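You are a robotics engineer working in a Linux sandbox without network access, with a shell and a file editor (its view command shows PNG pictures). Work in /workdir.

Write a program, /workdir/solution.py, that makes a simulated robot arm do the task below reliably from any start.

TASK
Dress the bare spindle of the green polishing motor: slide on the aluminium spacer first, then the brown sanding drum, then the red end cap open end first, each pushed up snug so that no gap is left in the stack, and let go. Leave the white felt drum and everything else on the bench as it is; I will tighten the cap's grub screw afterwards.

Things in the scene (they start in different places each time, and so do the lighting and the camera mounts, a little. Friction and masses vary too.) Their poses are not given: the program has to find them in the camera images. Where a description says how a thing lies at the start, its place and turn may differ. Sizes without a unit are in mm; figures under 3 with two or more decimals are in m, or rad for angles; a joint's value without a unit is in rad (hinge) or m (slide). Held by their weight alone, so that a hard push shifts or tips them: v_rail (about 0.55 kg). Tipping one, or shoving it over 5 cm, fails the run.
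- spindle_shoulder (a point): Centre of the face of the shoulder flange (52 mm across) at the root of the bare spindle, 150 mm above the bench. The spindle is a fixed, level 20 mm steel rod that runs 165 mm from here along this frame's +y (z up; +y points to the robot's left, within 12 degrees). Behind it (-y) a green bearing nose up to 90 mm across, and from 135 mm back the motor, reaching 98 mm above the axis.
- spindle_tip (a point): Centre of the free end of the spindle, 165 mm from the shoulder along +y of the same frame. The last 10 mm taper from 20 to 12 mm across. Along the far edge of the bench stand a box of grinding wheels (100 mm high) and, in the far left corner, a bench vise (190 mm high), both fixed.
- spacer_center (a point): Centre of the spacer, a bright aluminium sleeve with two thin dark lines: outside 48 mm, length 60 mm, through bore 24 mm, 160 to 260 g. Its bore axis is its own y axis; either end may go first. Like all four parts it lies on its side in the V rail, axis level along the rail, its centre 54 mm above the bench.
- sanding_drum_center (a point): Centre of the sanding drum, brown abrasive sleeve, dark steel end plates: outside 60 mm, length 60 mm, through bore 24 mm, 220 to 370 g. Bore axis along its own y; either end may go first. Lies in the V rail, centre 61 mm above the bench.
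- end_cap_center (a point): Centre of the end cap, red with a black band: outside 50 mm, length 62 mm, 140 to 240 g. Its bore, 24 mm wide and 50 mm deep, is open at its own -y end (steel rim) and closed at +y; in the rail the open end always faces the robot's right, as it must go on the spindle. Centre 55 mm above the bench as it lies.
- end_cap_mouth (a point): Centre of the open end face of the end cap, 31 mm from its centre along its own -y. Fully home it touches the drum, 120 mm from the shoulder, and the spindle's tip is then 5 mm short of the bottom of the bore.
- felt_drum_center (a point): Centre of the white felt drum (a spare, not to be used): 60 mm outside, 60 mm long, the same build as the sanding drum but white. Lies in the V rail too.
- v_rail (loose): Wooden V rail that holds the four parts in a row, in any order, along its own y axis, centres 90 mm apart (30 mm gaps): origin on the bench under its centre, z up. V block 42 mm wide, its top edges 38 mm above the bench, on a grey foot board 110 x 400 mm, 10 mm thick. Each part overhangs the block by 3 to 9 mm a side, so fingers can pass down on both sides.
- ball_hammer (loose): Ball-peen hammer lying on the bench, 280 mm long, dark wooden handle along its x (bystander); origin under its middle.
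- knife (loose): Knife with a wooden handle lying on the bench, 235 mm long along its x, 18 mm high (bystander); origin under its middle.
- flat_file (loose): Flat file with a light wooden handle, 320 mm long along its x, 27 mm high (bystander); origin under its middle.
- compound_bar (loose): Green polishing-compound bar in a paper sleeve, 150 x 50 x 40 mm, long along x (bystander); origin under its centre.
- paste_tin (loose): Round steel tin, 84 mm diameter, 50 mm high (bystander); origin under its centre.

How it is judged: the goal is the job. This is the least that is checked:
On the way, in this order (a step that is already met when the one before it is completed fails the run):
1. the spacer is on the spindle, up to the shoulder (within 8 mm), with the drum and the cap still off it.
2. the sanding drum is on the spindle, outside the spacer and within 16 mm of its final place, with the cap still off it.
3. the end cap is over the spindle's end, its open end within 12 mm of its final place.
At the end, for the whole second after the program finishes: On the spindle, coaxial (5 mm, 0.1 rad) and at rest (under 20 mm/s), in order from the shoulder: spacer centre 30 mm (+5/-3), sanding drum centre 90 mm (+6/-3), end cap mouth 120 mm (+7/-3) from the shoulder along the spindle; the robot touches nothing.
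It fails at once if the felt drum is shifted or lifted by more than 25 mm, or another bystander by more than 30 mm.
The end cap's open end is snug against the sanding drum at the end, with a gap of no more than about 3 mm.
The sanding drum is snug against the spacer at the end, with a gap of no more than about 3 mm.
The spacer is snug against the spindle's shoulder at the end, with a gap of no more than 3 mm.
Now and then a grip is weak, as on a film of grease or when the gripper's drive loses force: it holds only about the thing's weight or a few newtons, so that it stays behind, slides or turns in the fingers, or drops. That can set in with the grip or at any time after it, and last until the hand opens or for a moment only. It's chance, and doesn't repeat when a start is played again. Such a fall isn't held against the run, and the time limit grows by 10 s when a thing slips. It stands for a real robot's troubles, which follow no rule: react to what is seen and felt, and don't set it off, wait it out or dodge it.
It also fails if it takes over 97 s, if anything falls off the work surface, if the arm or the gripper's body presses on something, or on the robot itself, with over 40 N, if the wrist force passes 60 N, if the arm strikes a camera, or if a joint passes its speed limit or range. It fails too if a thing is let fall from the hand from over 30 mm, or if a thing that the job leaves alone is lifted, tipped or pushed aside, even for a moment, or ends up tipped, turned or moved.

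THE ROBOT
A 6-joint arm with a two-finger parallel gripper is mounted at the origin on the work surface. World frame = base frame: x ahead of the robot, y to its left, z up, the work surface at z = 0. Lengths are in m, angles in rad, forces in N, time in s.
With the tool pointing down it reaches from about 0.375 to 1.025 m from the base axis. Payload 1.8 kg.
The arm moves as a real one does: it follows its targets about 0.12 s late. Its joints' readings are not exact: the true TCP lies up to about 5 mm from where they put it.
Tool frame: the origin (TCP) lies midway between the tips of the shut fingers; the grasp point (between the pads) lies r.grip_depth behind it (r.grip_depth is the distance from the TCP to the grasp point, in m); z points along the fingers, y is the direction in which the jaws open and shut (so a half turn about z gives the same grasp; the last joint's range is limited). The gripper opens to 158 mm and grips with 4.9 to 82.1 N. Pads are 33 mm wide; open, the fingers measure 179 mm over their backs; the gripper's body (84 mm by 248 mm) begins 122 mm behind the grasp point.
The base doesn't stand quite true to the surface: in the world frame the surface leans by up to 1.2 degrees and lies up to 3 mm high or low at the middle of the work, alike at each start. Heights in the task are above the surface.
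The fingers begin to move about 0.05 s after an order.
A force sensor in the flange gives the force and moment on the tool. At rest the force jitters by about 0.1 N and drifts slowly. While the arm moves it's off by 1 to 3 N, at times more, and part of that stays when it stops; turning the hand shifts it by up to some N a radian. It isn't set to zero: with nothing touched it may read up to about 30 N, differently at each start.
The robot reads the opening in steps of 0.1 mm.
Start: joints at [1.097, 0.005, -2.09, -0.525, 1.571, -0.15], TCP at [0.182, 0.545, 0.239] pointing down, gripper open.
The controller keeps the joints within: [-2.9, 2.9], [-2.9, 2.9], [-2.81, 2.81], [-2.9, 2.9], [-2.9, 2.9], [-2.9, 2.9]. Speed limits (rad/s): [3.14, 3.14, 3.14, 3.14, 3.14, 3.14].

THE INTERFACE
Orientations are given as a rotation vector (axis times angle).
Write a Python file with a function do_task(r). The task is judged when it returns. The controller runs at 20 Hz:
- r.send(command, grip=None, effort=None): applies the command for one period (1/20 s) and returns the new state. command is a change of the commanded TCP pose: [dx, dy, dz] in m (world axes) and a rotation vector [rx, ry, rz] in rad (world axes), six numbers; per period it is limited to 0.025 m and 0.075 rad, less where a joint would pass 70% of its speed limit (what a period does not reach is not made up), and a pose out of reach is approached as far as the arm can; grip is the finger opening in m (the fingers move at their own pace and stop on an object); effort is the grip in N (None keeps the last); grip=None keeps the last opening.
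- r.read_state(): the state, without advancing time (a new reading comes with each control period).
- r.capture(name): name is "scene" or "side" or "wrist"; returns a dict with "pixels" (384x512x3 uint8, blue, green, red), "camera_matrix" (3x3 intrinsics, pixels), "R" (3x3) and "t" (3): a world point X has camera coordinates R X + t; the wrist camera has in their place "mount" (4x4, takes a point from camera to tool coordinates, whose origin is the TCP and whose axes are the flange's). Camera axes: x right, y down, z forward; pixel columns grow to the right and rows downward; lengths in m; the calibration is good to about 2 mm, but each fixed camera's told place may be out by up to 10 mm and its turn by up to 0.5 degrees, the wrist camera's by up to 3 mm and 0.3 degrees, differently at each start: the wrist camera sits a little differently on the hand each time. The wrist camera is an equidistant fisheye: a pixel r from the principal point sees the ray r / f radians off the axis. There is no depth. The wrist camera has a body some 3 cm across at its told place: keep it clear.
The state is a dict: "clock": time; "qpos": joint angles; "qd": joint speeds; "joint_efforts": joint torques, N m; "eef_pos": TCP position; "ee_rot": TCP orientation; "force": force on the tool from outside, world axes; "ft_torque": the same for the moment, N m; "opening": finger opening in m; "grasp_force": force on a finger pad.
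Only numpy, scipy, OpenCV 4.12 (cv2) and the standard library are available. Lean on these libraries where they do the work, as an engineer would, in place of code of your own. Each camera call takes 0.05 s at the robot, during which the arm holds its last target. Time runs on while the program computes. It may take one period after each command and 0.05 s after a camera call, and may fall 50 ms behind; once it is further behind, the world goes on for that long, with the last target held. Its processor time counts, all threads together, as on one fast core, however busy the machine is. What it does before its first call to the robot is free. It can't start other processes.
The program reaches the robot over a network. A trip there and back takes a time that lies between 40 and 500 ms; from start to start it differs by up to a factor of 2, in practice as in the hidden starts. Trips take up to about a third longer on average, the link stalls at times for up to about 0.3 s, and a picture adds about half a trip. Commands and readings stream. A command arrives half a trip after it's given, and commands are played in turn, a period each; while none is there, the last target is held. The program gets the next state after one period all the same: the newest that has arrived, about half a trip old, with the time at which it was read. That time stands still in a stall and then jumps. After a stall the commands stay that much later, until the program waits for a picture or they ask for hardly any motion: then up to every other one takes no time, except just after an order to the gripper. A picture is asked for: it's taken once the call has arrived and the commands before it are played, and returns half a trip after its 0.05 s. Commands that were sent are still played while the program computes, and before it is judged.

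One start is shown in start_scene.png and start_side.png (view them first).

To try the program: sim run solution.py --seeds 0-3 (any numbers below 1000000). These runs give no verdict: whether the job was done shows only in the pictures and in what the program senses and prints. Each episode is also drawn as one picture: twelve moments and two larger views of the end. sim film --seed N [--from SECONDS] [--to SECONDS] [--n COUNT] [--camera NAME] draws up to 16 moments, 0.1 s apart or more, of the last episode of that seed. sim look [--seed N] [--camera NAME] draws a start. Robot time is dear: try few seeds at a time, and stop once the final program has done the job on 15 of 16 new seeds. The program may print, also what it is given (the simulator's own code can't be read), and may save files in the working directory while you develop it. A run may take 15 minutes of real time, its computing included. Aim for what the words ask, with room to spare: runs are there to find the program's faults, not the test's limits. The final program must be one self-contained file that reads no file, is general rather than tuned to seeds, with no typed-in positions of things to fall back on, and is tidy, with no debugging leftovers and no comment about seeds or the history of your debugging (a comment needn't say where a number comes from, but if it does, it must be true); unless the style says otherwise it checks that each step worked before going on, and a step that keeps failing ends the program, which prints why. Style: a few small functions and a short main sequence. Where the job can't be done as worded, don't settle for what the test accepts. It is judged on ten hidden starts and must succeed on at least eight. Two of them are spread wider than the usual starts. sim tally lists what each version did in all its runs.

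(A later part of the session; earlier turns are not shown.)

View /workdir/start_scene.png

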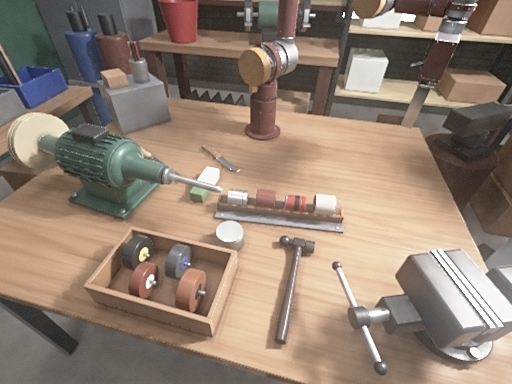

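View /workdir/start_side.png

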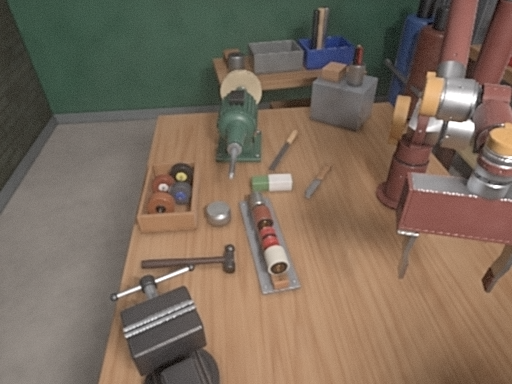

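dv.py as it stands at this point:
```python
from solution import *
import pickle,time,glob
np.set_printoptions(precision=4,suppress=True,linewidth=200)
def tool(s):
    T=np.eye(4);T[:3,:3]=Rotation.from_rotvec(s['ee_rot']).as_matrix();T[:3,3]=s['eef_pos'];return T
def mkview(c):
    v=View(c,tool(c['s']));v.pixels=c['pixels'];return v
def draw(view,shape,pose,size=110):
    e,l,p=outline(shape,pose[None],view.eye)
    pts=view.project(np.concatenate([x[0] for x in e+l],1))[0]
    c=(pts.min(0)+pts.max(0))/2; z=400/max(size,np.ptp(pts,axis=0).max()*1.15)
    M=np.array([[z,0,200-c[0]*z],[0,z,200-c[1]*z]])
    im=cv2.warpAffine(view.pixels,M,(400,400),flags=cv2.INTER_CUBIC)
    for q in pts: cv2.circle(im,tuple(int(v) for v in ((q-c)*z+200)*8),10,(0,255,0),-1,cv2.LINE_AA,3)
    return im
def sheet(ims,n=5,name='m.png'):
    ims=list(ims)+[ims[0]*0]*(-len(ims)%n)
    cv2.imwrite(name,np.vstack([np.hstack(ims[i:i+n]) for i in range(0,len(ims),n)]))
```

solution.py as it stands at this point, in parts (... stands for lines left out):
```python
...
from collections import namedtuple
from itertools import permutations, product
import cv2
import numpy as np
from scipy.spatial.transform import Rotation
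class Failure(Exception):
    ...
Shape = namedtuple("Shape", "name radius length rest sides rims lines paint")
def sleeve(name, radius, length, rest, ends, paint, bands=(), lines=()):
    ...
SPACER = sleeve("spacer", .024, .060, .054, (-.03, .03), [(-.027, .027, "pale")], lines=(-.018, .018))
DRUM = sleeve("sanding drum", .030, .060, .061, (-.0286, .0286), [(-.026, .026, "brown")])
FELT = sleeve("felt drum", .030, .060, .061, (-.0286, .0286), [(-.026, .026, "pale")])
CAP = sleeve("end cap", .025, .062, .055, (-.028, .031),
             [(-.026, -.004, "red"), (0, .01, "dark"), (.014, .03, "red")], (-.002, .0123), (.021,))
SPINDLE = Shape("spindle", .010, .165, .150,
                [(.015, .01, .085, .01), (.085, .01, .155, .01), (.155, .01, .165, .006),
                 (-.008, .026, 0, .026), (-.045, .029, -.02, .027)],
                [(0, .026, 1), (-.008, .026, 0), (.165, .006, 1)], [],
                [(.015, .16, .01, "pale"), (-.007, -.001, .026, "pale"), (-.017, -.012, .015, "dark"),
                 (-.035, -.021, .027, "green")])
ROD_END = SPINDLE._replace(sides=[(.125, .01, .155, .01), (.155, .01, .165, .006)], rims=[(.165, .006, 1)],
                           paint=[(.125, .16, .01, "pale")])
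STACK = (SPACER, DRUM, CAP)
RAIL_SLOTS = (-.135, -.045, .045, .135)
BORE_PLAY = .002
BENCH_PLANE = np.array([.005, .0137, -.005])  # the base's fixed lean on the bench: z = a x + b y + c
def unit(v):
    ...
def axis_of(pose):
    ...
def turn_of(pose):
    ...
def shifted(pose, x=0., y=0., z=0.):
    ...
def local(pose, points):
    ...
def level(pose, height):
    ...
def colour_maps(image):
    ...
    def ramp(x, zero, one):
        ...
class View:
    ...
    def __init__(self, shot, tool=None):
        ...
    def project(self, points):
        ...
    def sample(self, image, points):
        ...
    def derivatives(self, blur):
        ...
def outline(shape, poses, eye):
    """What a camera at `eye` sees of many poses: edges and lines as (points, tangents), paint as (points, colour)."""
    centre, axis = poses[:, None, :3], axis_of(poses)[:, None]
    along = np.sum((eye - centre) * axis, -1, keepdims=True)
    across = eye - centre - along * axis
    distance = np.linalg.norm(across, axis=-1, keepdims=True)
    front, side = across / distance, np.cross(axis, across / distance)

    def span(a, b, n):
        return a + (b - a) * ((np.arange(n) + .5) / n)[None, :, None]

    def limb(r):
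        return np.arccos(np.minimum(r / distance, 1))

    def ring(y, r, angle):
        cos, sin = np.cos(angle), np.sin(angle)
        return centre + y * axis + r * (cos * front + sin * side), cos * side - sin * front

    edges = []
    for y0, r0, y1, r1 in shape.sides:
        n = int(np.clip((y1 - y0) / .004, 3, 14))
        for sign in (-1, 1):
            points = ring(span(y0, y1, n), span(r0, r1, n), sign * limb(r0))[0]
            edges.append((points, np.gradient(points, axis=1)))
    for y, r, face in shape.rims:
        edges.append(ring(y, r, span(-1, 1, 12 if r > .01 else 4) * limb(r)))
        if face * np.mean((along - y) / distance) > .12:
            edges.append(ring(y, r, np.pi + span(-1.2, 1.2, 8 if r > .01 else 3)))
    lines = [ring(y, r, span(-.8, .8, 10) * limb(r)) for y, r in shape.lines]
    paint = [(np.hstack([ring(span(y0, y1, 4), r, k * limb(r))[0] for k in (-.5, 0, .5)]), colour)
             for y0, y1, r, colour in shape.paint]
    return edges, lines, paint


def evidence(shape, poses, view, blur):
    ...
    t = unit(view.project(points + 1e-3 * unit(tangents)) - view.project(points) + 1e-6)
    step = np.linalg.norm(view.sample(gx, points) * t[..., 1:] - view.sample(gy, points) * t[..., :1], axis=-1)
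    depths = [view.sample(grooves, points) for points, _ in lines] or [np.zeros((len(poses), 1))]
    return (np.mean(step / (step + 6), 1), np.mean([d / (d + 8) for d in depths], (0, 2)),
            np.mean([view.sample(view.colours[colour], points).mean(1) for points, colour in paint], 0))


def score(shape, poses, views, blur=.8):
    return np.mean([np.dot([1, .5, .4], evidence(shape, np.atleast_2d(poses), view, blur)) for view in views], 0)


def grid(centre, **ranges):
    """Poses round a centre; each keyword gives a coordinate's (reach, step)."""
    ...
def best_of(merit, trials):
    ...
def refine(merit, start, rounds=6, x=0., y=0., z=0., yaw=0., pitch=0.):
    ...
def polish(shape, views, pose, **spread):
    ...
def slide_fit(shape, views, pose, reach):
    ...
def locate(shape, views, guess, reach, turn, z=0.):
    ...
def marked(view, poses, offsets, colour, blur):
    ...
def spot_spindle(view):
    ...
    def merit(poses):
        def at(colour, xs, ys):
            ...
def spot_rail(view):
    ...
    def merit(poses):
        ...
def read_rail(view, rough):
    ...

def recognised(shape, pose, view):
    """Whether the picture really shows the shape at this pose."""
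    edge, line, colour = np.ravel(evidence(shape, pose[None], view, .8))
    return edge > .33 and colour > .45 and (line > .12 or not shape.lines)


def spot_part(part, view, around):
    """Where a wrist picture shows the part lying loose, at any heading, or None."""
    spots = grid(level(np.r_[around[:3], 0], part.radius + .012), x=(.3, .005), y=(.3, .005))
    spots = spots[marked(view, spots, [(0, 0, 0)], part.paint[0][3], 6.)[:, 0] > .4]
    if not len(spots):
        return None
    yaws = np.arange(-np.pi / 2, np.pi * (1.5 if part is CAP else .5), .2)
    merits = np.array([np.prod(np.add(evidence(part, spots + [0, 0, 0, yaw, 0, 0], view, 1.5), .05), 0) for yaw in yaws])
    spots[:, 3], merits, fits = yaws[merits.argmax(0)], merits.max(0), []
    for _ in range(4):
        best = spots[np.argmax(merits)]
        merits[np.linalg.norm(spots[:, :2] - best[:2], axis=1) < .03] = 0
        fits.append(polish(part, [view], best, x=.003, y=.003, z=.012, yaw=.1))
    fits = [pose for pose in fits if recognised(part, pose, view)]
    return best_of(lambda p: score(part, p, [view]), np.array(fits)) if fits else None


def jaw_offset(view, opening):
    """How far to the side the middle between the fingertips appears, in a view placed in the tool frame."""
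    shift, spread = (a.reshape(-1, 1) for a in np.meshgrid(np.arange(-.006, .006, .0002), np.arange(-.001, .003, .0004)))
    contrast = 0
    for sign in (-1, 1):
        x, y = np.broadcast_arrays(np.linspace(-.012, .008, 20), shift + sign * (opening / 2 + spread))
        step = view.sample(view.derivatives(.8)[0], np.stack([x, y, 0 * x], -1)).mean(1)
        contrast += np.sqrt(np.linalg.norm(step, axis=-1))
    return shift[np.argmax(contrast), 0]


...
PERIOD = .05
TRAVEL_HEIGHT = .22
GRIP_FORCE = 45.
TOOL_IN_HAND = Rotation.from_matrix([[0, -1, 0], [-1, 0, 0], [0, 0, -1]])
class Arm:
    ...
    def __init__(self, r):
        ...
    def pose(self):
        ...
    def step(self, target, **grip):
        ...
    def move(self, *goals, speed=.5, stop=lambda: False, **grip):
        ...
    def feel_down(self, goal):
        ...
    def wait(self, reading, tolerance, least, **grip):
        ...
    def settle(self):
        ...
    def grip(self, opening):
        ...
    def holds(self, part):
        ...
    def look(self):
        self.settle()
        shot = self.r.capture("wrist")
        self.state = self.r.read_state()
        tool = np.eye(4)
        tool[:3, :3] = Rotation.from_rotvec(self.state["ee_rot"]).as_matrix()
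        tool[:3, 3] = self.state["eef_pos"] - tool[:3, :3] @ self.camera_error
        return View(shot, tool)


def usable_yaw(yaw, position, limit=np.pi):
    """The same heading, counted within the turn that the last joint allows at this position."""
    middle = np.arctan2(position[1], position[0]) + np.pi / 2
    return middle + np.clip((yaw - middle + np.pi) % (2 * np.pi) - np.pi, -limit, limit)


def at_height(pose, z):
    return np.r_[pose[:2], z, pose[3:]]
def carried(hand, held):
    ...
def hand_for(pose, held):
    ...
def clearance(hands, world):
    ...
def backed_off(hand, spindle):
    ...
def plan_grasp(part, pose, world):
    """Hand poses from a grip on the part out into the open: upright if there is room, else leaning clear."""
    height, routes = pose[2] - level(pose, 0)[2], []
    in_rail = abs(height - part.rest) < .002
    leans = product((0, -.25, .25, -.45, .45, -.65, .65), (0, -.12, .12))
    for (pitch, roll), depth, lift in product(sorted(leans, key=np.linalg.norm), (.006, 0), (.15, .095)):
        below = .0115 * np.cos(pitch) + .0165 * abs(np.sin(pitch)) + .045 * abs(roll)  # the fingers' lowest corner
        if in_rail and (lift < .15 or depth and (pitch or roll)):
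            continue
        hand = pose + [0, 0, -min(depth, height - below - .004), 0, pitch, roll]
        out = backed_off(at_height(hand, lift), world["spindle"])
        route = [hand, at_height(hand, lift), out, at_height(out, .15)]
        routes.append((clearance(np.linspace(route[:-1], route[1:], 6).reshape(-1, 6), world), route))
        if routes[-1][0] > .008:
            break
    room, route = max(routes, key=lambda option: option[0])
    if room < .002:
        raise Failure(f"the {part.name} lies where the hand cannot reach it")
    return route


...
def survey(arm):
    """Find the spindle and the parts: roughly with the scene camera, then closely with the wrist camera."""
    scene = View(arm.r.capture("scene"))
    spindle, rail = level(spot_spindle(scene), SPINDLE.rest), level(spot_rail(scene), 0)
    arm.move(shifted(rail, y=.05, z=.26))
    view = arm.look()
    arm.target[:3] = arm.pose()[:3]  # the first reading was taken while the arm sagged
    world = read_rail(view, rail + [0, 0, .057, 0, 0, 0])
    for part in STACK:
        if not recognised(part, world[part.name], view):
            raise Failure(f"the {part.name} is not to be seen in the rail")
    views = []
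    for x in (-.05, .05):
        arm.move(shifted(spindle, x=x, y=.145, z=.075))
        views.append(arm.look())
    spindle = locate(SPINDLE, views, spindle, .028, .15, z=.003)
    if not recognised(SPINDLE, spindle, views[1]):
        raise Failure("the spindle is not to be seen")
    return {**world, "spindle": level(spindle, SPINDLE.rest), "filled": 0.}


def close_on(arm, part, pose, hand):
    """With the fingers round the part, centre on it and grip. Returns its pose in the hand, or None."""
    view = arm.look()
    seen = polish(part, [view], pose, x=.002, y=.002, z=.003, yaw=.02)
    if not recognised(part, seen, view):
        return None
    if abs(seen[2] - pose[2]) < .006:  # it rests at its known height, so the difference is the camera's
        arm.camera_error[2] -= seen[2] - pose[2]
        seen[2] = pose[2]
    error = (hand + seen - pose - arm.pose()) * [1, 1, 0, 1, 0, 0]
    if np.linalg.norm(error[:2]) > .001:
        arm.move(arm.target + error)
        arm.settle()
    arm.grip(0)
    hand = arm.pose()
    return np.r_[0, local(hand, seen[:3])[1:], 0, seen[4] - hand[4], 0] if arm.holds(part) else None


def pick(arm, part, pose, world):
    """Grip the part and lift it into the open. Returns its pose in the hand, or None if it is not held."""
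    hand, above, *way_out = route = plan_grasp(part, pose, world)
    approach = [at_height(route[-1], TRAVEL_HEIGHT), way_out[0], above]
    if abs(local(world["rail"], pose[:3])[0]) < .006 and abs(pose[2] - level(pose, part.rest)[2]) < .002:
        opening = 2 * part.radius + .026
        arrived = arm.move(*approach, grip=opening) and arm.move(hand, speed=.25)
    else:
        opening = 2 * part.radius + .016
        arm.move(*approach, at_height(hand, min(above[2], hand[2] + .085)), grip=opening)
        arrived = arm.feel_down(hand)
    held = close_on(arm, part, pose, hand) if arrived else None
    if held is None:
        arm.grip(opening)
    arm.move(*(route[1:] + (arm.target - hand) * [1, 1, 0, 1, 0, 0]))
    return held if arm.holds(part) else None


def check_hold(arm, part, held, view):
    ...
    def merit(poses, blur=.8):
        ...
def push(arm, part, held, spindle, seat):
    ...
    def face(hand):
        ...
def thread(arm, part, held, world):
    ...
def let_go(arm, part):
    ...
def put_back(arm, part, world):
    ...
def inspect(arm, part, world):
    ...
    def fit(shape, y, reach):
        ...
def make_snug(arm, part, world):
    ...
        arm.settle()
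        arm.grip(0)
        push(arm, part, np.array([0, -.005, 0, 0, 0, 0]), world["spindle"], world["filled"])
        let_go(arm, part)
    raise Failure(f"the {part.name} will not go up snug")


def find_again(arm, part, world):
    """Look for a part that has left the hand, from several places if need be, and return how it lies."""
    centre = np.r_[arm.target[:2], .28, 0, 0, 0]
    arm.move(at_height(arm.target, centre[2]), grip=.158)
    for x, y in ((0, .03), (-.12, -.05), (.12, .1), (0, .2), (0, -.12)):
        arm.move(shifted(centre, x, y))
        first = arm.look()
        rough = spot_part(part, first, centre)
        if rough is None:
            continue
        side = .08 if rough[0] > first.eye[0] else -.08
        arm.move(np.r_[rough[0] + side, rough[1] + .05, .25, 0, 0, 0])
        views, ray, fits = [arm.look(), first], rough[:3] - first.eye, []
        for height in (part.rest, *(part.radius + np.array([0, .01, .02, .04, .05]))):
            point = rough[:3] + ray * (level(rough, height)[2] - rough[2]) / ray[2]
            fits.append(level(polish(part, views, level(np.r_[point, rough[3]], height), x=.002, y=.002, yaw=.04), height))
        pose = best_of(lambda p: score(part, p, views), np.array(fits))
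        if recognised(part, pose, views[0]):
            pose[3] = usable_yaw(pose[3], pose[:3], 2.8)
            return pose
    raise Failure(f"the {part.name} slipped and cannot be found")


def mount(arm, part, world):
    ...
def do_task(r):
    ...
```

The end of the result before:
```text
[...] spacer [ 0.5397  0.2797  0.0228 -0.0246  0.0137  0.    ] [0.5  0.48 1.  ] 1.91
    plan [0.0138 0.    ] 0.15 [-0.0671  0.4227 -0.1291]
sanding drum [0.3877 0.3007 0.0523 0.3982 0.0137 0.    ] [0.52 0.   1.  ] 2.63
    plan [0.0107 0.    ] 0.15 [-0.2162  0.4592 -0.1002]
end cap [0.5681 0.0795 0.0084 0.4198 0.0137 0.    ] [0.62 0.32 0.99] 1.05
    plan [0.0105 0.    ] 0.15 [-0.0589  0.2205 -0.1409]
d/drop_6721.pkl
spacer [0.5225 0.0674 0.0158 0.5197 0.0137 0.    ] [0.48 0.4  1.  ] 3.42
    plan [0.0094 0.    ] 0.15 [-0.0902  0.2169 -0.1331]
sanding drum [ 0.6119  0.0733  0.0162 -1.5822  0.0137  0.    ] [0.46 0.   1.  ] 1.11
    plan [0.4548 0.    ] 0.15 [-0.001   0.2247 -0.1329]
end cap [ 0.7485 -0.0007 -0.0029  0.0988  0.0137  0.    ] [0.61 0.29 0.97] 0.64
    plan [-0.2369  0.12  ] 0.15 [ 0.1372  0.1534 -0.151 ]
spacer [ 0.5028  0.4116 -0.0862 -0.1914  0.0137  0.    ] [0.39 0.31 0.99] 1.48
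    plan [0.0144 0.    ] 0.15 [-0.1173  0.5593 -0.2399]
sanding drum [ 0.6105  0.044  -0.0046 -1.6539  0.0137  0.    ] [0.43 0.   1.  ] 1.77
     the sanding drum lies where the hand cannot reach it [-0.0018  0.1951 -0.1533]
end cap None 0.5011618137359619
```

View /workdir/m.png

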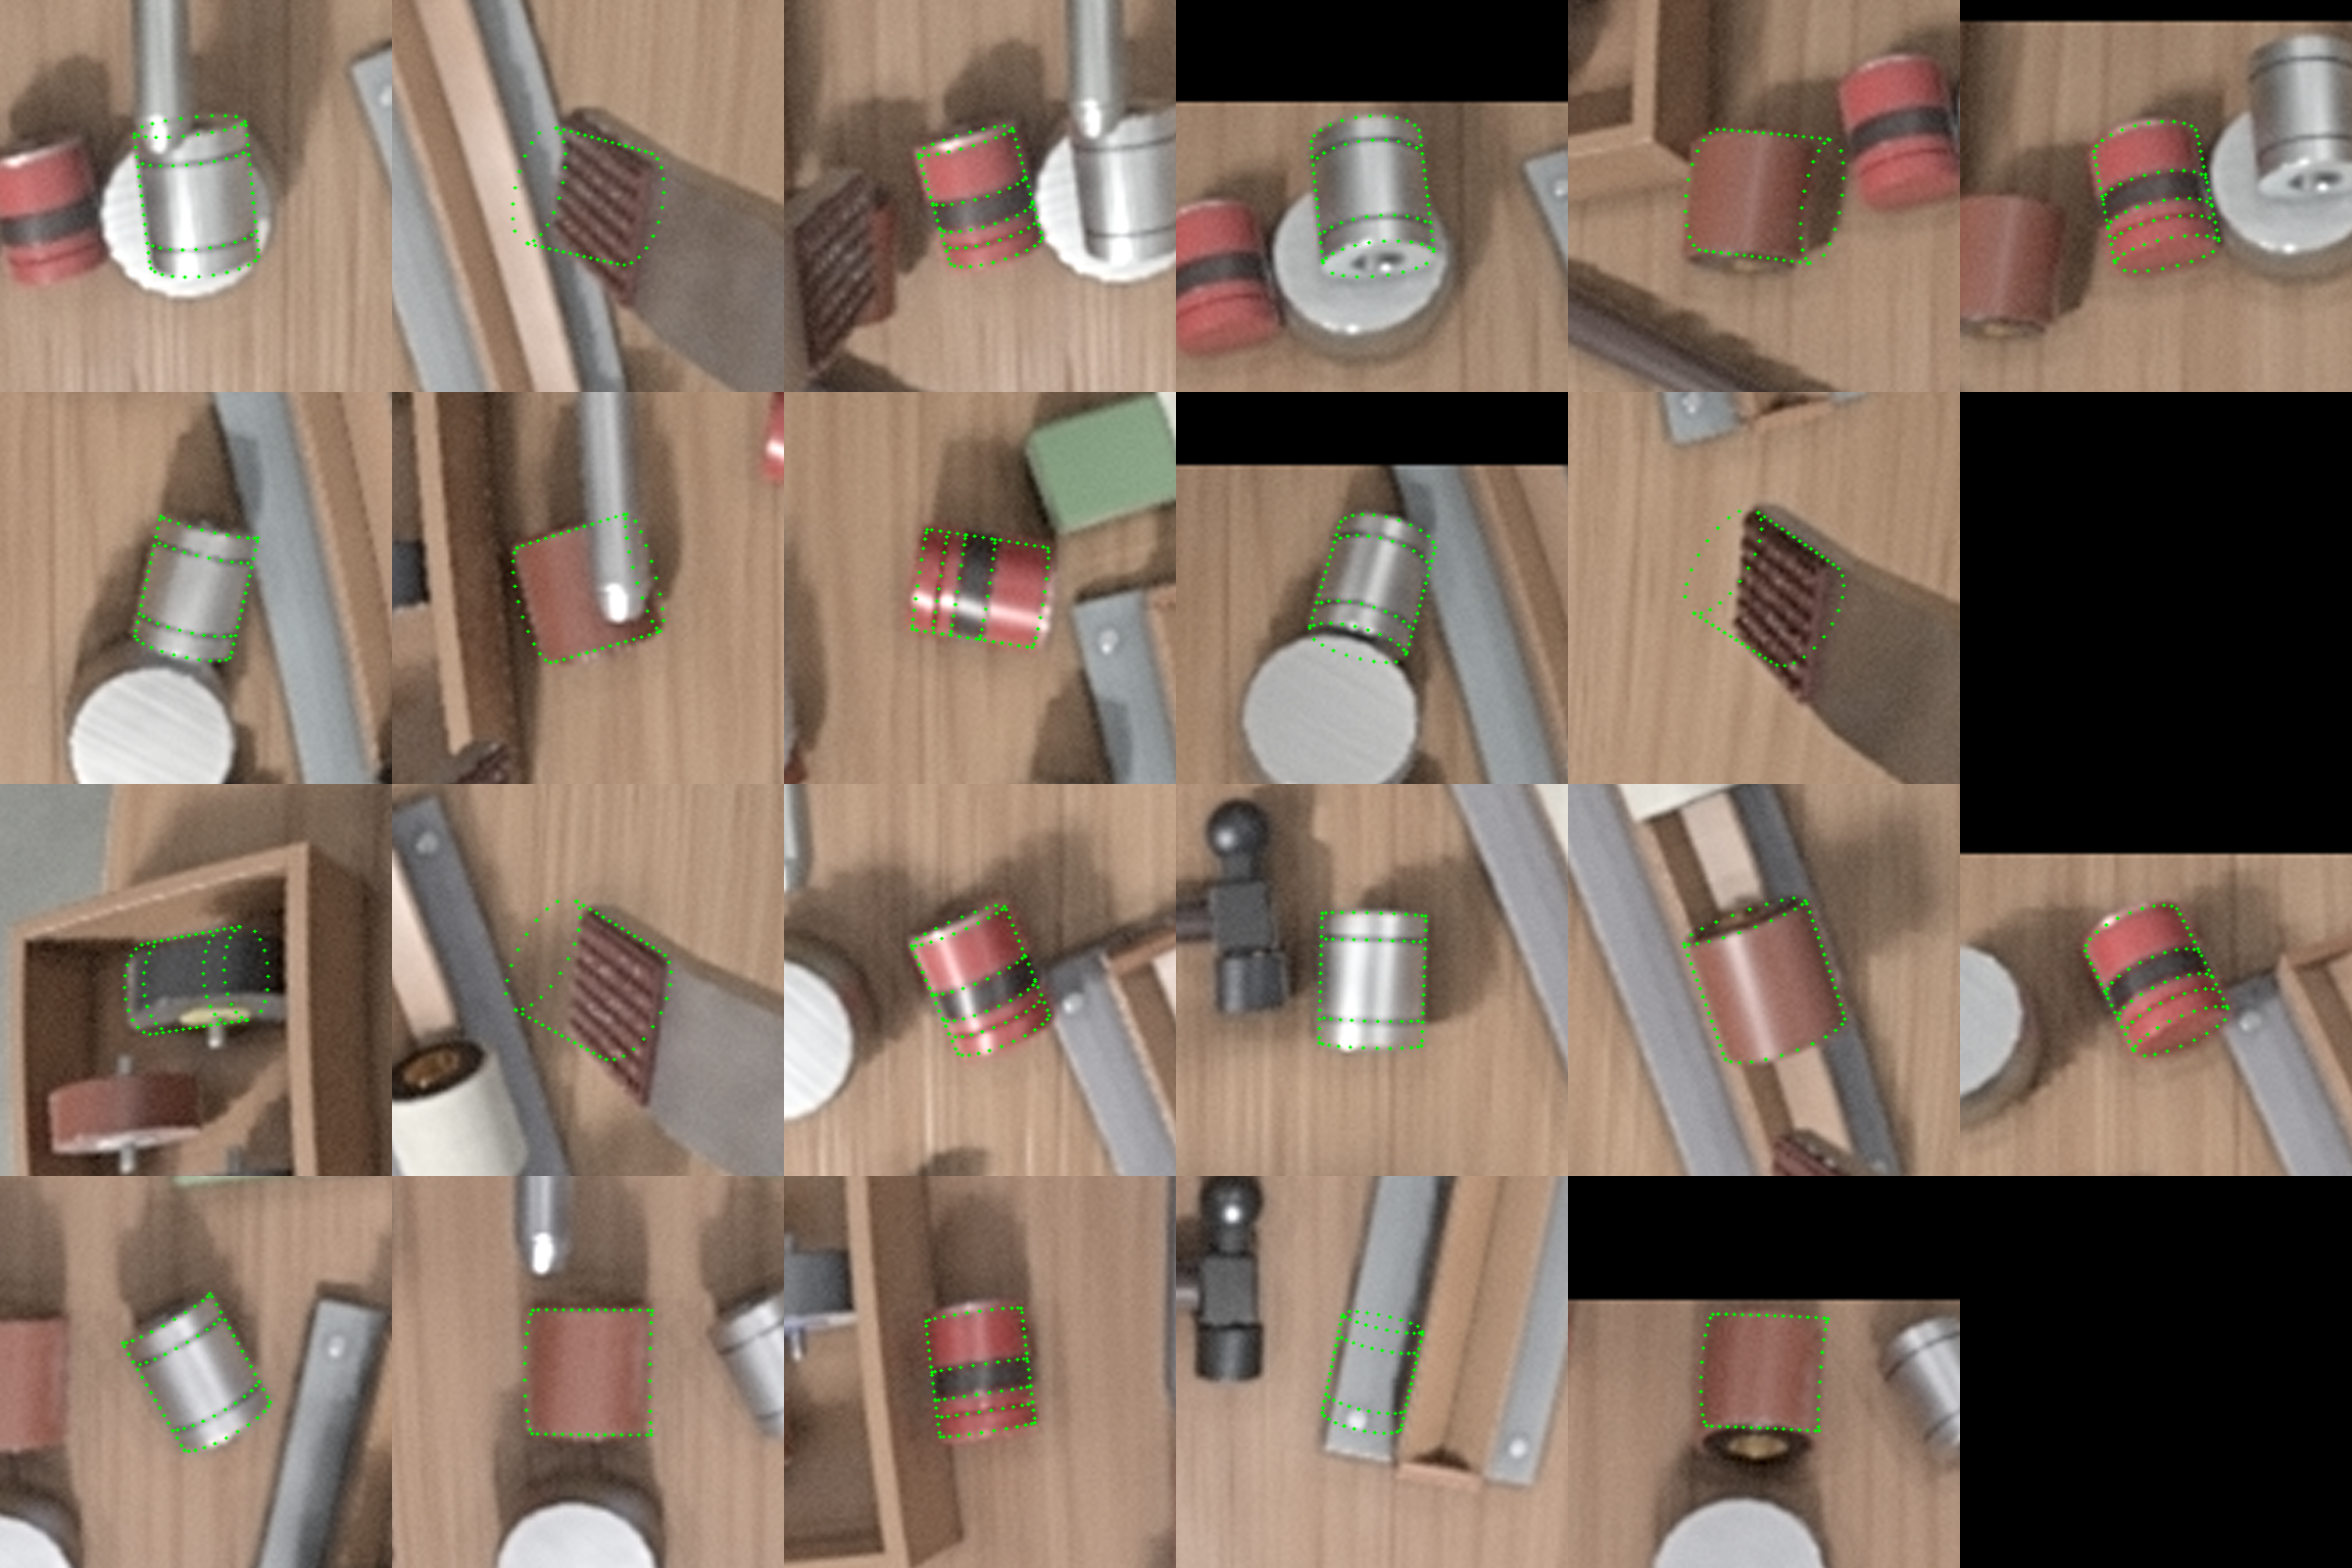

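```bash
cd /workdir; python3 - <<'E'
s=open('solution.py').read()
def rep(a,b,c=1):
    global s
    assert s.count(a)>=1,a
    s=s.replace(a,b)
def between(a,b,new):
    global s
    i=s.index(a);j=s.index(b,i);s=s[:i]+new+s[j:]
rep('''"""What a camera at `eye` sees of many poses: edges and lines as (points, tangents), paint as (points, colour)."""''','''"""What a camera at `eye` sees of many poses: edges (points, tangents, weights), lines and paint (points, colour)."""''')
between("    edges = []\n    for y0","def score(",'''    def edge(points, tangents, weight=1.):
        return points, tangents, np.broadcast_to(weight, points.shape[:2])

    edges = []
    for y0, r0, y1, r1 in shape.sides:
        n = int(np.clip((y1 - y0) / .004, 3, 14))
        for sign in (-1, 1):
            points = ring(span(y0, y1, n), span(r0, r1, n), sign * limb(r0))[0]
            edges.append(edge(points, np.gradient(points, axis=1)))
    for y, r, face in shape.rims:
        edges.append(edge(*ring(y, r, span(-1, 1, 12 if r > .01 else 4) * limb(r))))
        in_sight = np.clip((face * (along - y) / distance - .1) / .05, 0, 1)[..., 0]
        if in_sight.any():  # the far half of an end that faces the camera
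            edges.append(edge(*ring(y, r, np.pi + span(-1.2, 1.2, 10 if r > .01 else 3)), in_sight))
    lines = [ring(y, r, span(-.8, .8, 10) * limb(r))[0] for y, r in shape.lines]
    paint = [(np.hstack([ring(span(y0, y1, 4), r, k * limb(r))[0] for k in (-.6, 0, .6)]), colour)
             for y0, y1, r, colour in shape.paint]
    return edges, lines, paint


def evidence(shape, poses, view, blur):
    """Edge, dark line and colour support for each pose, each 0 to 1."""
    edges, lines, paint = outline(shape, poses, view.eye)
    gx, gy, grooves = view.derivatives(blur)
    points, tangents, weights = map(np.hstack, zip(*edges))
    t = unit(view.project(points + 1e-3 * unit(tangents)) - view.project(points) + 1e-6)
    step = np.linalg.norm(view.sample(gx, points) * t[..., 1:] - view.sample(gy, points) * t[..., :1], axis=-1)
    depths = [view.sample(grooves, points) for points in lines] or [np.zeros((len(poses), 1))]
    return (np.average(step / (step + 6), 1, weights), np.mean([d / (d + 8) for d in depths], (0, 2)),
            np.mean([view.sample(view.colours[colour], points).mean(1) for points, colour in paint], 0))


''')
rep("edge > .33 and colour > .45 and (line > .12 or not shape.lines)","edge > .28 and colour > .55 and (line > .27 or shape is not SPACER)")
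between("def spot_part","    if not len(spots)",'''def spot_part(part, view, hand):
    """Where a wrist picture, taken with the hand open, shows the part lying loose, or None."""
    spots = grid(level(np.r_[hand[:3], 0], part.radius + .012), x=(.3, .005), y=(.3, .005))
    eye, seen = local(hand, view.eye), local(hand, spots[:, :3])
    x, y, _ = (eye + (seen - eye) * eye[2] / (eye[2] - seen[:, 2:])).T  # where the sight lines pass the fingers
    clear = (y < -.035) | ((np.abs(x) < .06) & (y < .055))
    spots = spots[clear & (marked(view, spots, [(0, 0, 0)], part.paint[0][3], 6.)[:, 0] > .4)]
''')
rep("if recognised(part, pose, view)]","if recognised(part, pose, view) and abs(pose[2] - .04) < .06]")
rep('''def jaw_offset(''','''def resting_pose(part, views, rough, world):
    """Exact pose of a loose part, first seen at `rough` in the first view, from several views."""
    ray, fits = rough[:3] - views[0].eye, []
    turns = (0, np.pi / 2) if part is DRUM else (0,)  # the drum's outline is square
    for height, turn in product(part.radius + np.arange(0, .055, .01), turns):
        point = rough[:3] + ray * (level(rough, height)[2] - rough[2]) / ray[2]
        fits.append((height, polish(part, views, level(np.r_[point, rough[3] + turn], height), x=.002, y=.002, yaw=.05)))
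    height, pose = max(fits, key=lambda fit: score(part, fit[1], views[1:])[0])
    if part is not CAP:  # either end may go first
        pose[3] = (pose[3] + 1) % np.pi - 1
    pose[3] = usable_yaw(pose[3], pose[:3], 2.8)
    return level(pose, part.rest if in_rail(pose, world) else height)


def in_rail(pose, world):
    x, y, z = local(world["rail"], pose[:3])
    return abs(x) < .008 and abs(y) < .18 and z < .075 and abs(np.sin(pose[3] - world["rail"][3])) < .1


def jaw_offset(''')
rep('''    in_rail = abs(height - part.rest) < .002
''','')
rep("if in_rail and (lift","if in_rail(pose, world) and (lift")
rep("    if abs(local(world[\"rail\"], pose[:3])[0]) < .006 and abs(pose[2] - level(pose, part.rest)[2]) < .002:","    if in_rail(pose, world):")
rep('''    error = (hand + seen - pose - arm.pose()) * [1, 1, 0, 1, 0, 0]
    if np.linalg.norm(error[:2]) > .001:''','''    error = (hand + seen - pose - arm.pose()) * [1, 1, 1, 1, 0, 0]
    if np.linalg.norm(error[:2]) > .001 or abs(error[2]) > .003:''')
between("def find_again","def mount",'''def find_again(arm, part, world):
    """Look for a part that has left the hand, from several places if need be, and return how it lies."""
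    centre = np.r_[arm.target[:2], .28, 0, 0, 0]
    arm.move(at_height(arm.target, centre[2]), grip=.158)
    for x, y in ((0, .08), (-.12, 0), (.12, .15), (0, .28), (0, -.1)):
        views = [arm.look_from(shifted(centre, x, y))]
        rough = spot_part(part, views[0], arm.pose())
        if rough is None:
            continue
        bearing = (rough[3] + np.pi / 4) % (np.pi / 2)
        for angle in (bearing, bearing + np.pi / 2):  # slantwise, so that an end of the part shows
            views.append(arm.look_from(np.r_[rough[:2] + [.16 * np.cos(angle), .16 * np.sin(angle) + .07], .24, 0, 0, 0]))
        pose = resting_pose(part, views, rough, world)
        if any(recognised(part, pose, view) for view in views[1:]):
            return pose
    raise Failure(f"the {part.name} slipped and cannot be found")


''')
rep('''        return View(shot, tool)
''','''        return View(shot, tool)

    def look_from(self, pose):
        """Look from a pose in the open, or the nearest in reach, and drop any offset between target and arm."""
        radius = np.hypot(*pose[:2])
        self.move(np.r_[pose[:2] * np.clip(radius, .4, .9) / radius, pose[2:]])
        view = self.look()
        if np.linalg.norm(self.pose() - self.target) > .002:
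            self.target = self.pose()
        return view
''')
rep('''    arm.move(shifted(rail, y=.05, z=.26))
    view = arm.look()
    arm.target[:3] = arm.pose()[:3]  # the first reading was taken while the arm sagged
''','''    view = arm.look_from(shifted(rail, y=.05, z=.26))
''')
rep('''    views = []
    for x in (-.05, .05):
        arm.move(shifted(spindle, x=x, y=.145, z=.075))
        views.append(arm.look())
''','''    views = [arm.look_from(shifted(spindle, x=x, y=.145, z=.075)) for x in (-.05, .05)]
''')
open('solution.py','w').write(s)
t=open('dv.py').read().replace("[x[0] for x in e+l]","[x[0][:,x[2][0]>.3] for x in e]+l")
open('dv.py','w').write(t)
E
cat > t.py <<'E'
from dv import *
ims=[]
for f in sorted(glob.glob('d/drop_*')):
    S,log,N=pickle.load(open(f,'rb'));print(f)
    world=[n[1] for n in N if n[0]=='world'][0]
    V=[mkview(c) for c in S[-4:-2]]
    for c,v in zip(S[-4:-2],V):
        for P in STACK:
            t=time.time();p=spot_part(P,v,np.r_[c['s']['eef_pos']+[0,0,.0115],0,0,0])
            if p is None: print(P.name,None,time.time()-t);ims.append(np.zeros((400,400,3),np.uint8));continue
            print(P.name,p,np.ravel(evidence(P,p[None],v,.8)).round(2),round(time.time()-t,2))
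            t=time.time();p=resting_pose(P,[v]+V,p,world);print('    ',p,p[2]-level(p,P.radius)[2],time.time()-t)
            ims.append(draw(v,P,p))
sheet(ims,6)
cv2.imwrite('m.png',cv2.resize(cv2.imread('m.png'),None,fx=.6,fy=.6,interpolation=cv2.INTER_AREA))
E
OMP_NUM_THREADS=1 python3 t.py
```

View /workdir/m.png

```text
d/drop_1513.pkl
spacer [0.5773 0.0917 0.0688 0.0913 0.0137 0.    ] [0.41 0.49 0.99] 3.72
     [0.5767 0.09   0.0731 0.0901 0.0132 0.    ] 0.05000000000000001 1.9609875679016113
sanding drum [ 0.8675 -0.0895  0.0459  1.5577  0.0137  0.    ] [0.35 0.   0.63] 0.45
     [ 0.8806 -0.0911  0.0282  1.5409 -0.0046  0.    ] 0.0 3.0649125576019287
end cap [ 0.6589  0.119  -0.0093  0.2369  0.0137  0.    ] [0.6  0.37 0.96] 1.0
     [0.6522 0.1078 0.0247 0.2067 0.0124 0.    ] 0.0 1.8695995807647705
spacer [0.5782 0.0711 0.0332 0.0158 0.0137 0.    ] [0.39 0.34 0.91] 2.39
     [0.576  0.0891 0.0731 0.1111 0.0131 0.    ] 0.05 1.8226127624511719
sanding drum [ 0.734   0.1296 -0.0007 -0.1417  0.0137  0.    ] [0.41 0.   1.  ] 0.45
     [ 0.7146  0.1365  0.0304  1.3764 -0.0023  0.    ] 0.0 2.4092047214508057
end cap [0.6551 0.1018 0.0057 0.2341 0.0137 0.    ] [0.56 0.34 0.99] 0.65
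     [0.6516 0.1076 0.0247 0.2158 0.0123 0.    ] 0.0 1.811201572418213
d/drop_2342.pkl
spacer [ 0.501   0.09   -0.004  -0.2231  0.0137  0.    ] [0.38 0.38 0.97] 3.29
     [ 0.5073  0.0827  0.0227 -0.1976  0.0144  0.    ] 0.0 1.3579373359680176
sanding drum [ 0.6695  0.0312 -0.0021 -1.3217  0.0137  0.    ] [0.45 0.   0.83] 0.37
     [0.6642 0.0281 0.0287 0.2143 0.0123 0.    ] 0.0 1.9552726745605469
end cap [ 0.5461 -0.0427 -0.0139  4.558   0.0137  0.    ] [0.61 0.49 0.95] 0.45
     [ 0.5459 -0.041   0.0222  4.2958 -0.001   0.    ] 0.0 1.9945170879364014
spacer [ 0.5008  0.0717 -0.0096 -0.2742  0.0137  0.    ] [0.38 0.37 0.99] 2.06
     [ 0.5052  0.0835  0.0227 -0.2811  0.0145  0.    ] 0.0 1.2287306785583496
sanding drum [ 0.6692  0.0228 -0.001   0.18    0.0137  0.    ] [0.32 0.   0.83] 0.31
     [0.6638 0.0285 0.0287 0.2053 0.0124 0.    ] 0.0 2.0084962844848633
end cap None 0.011127233505249023
d/drop_2385.pkl
spacer [0.6181 0.2481 0.0173 0.492  0.0137 0.    ] [0.33 0.3  0.67] 2.11
     [0.6163 0.2464 0.0255 0.6331 0.0081 0.    ] 0.0 1.344486951828003
sanding drum None 0.008489131927490234
end cap [ 0.5696  0.0931 -0.0015  0.3916  0.0137  0.    ] [0.61 0.37 0.97] 0.63
     [0.5687 0.0861 0.024  0.4118 0.0106 0.    ] 0.0 1.6022193431854248
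spacer [ 0.5402  0.2797  0.0201 -0.0276  0.0137  0.    ] [0.5  0.48 0.97] 1.32
     [ 0.5411  0.2789  0.0355 -0.0338  0.0139  0.    ] 0.009999999999999998 1.5321900844573975
sanding drum [0.3885 0.3005 0.0541 0.3906 0.0137 0.    ] [0.52 0.   1.  ] 0.38
     [0.3914 0.3001 0.0621 0.3964 0.0107 0.    ] 0.031 2.204511880874634
end cap [0.5682 0.0798 0.0092 0.4195 0.0137 0.    ] [0.62 0.32 0.98] 0.61
     [0.5684 0.0854 0.024  0.4195 0.0105 0.    ] 0.0 1.4388010501861572
d/drop_6721.pkl
spacer [0.522  0.0681 0.0118 0.5191 0.0137 0.    ] [0.47 0.39 0.95] 1.71
     [0.5227 0.0663 0.0225 0.53   0.0093 0.    ] 0.0 1.3001630306243896
sanding drum [ 0.6119  0.0733  0.0162 -1.5822  0.0137  0.    ] [0.46 0.   1.  ] 0.36
     [ 0.6122  0.0671  0.029  -0.0219  0.0138  0.    ] 0.0 2.1068806648254395
end cap [ 0.7503 -0.0005 -0.0069  0.0934  0.0137  0.    ] [0.61 0.29 0.96] 0.6
     [ 0.739  -0.0024  0.0237  0.1055  0.0131  0.    ] 0.0 1.5671021938323975
spacer [ 0.516   0.0534 -0.0051  0.4775  0.0137  0.    ] [0.39 0.34 0.89] 2.51
     [0.522  0.0662 0.0225 0.5297 0.0093 0.    ] 0.0 1.8219094276428223
sanding drum [ 0.6132  0.0562  0.0033 -0.0897  0.0137  0.    ] [0.44 0.   1.  ] 0.37
     [ 0.6118  0.0672  0.029  -0.0402  0.0139  0.    ] 0.0 1.9942407608032227
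end cap None 0.41422009468078613
```

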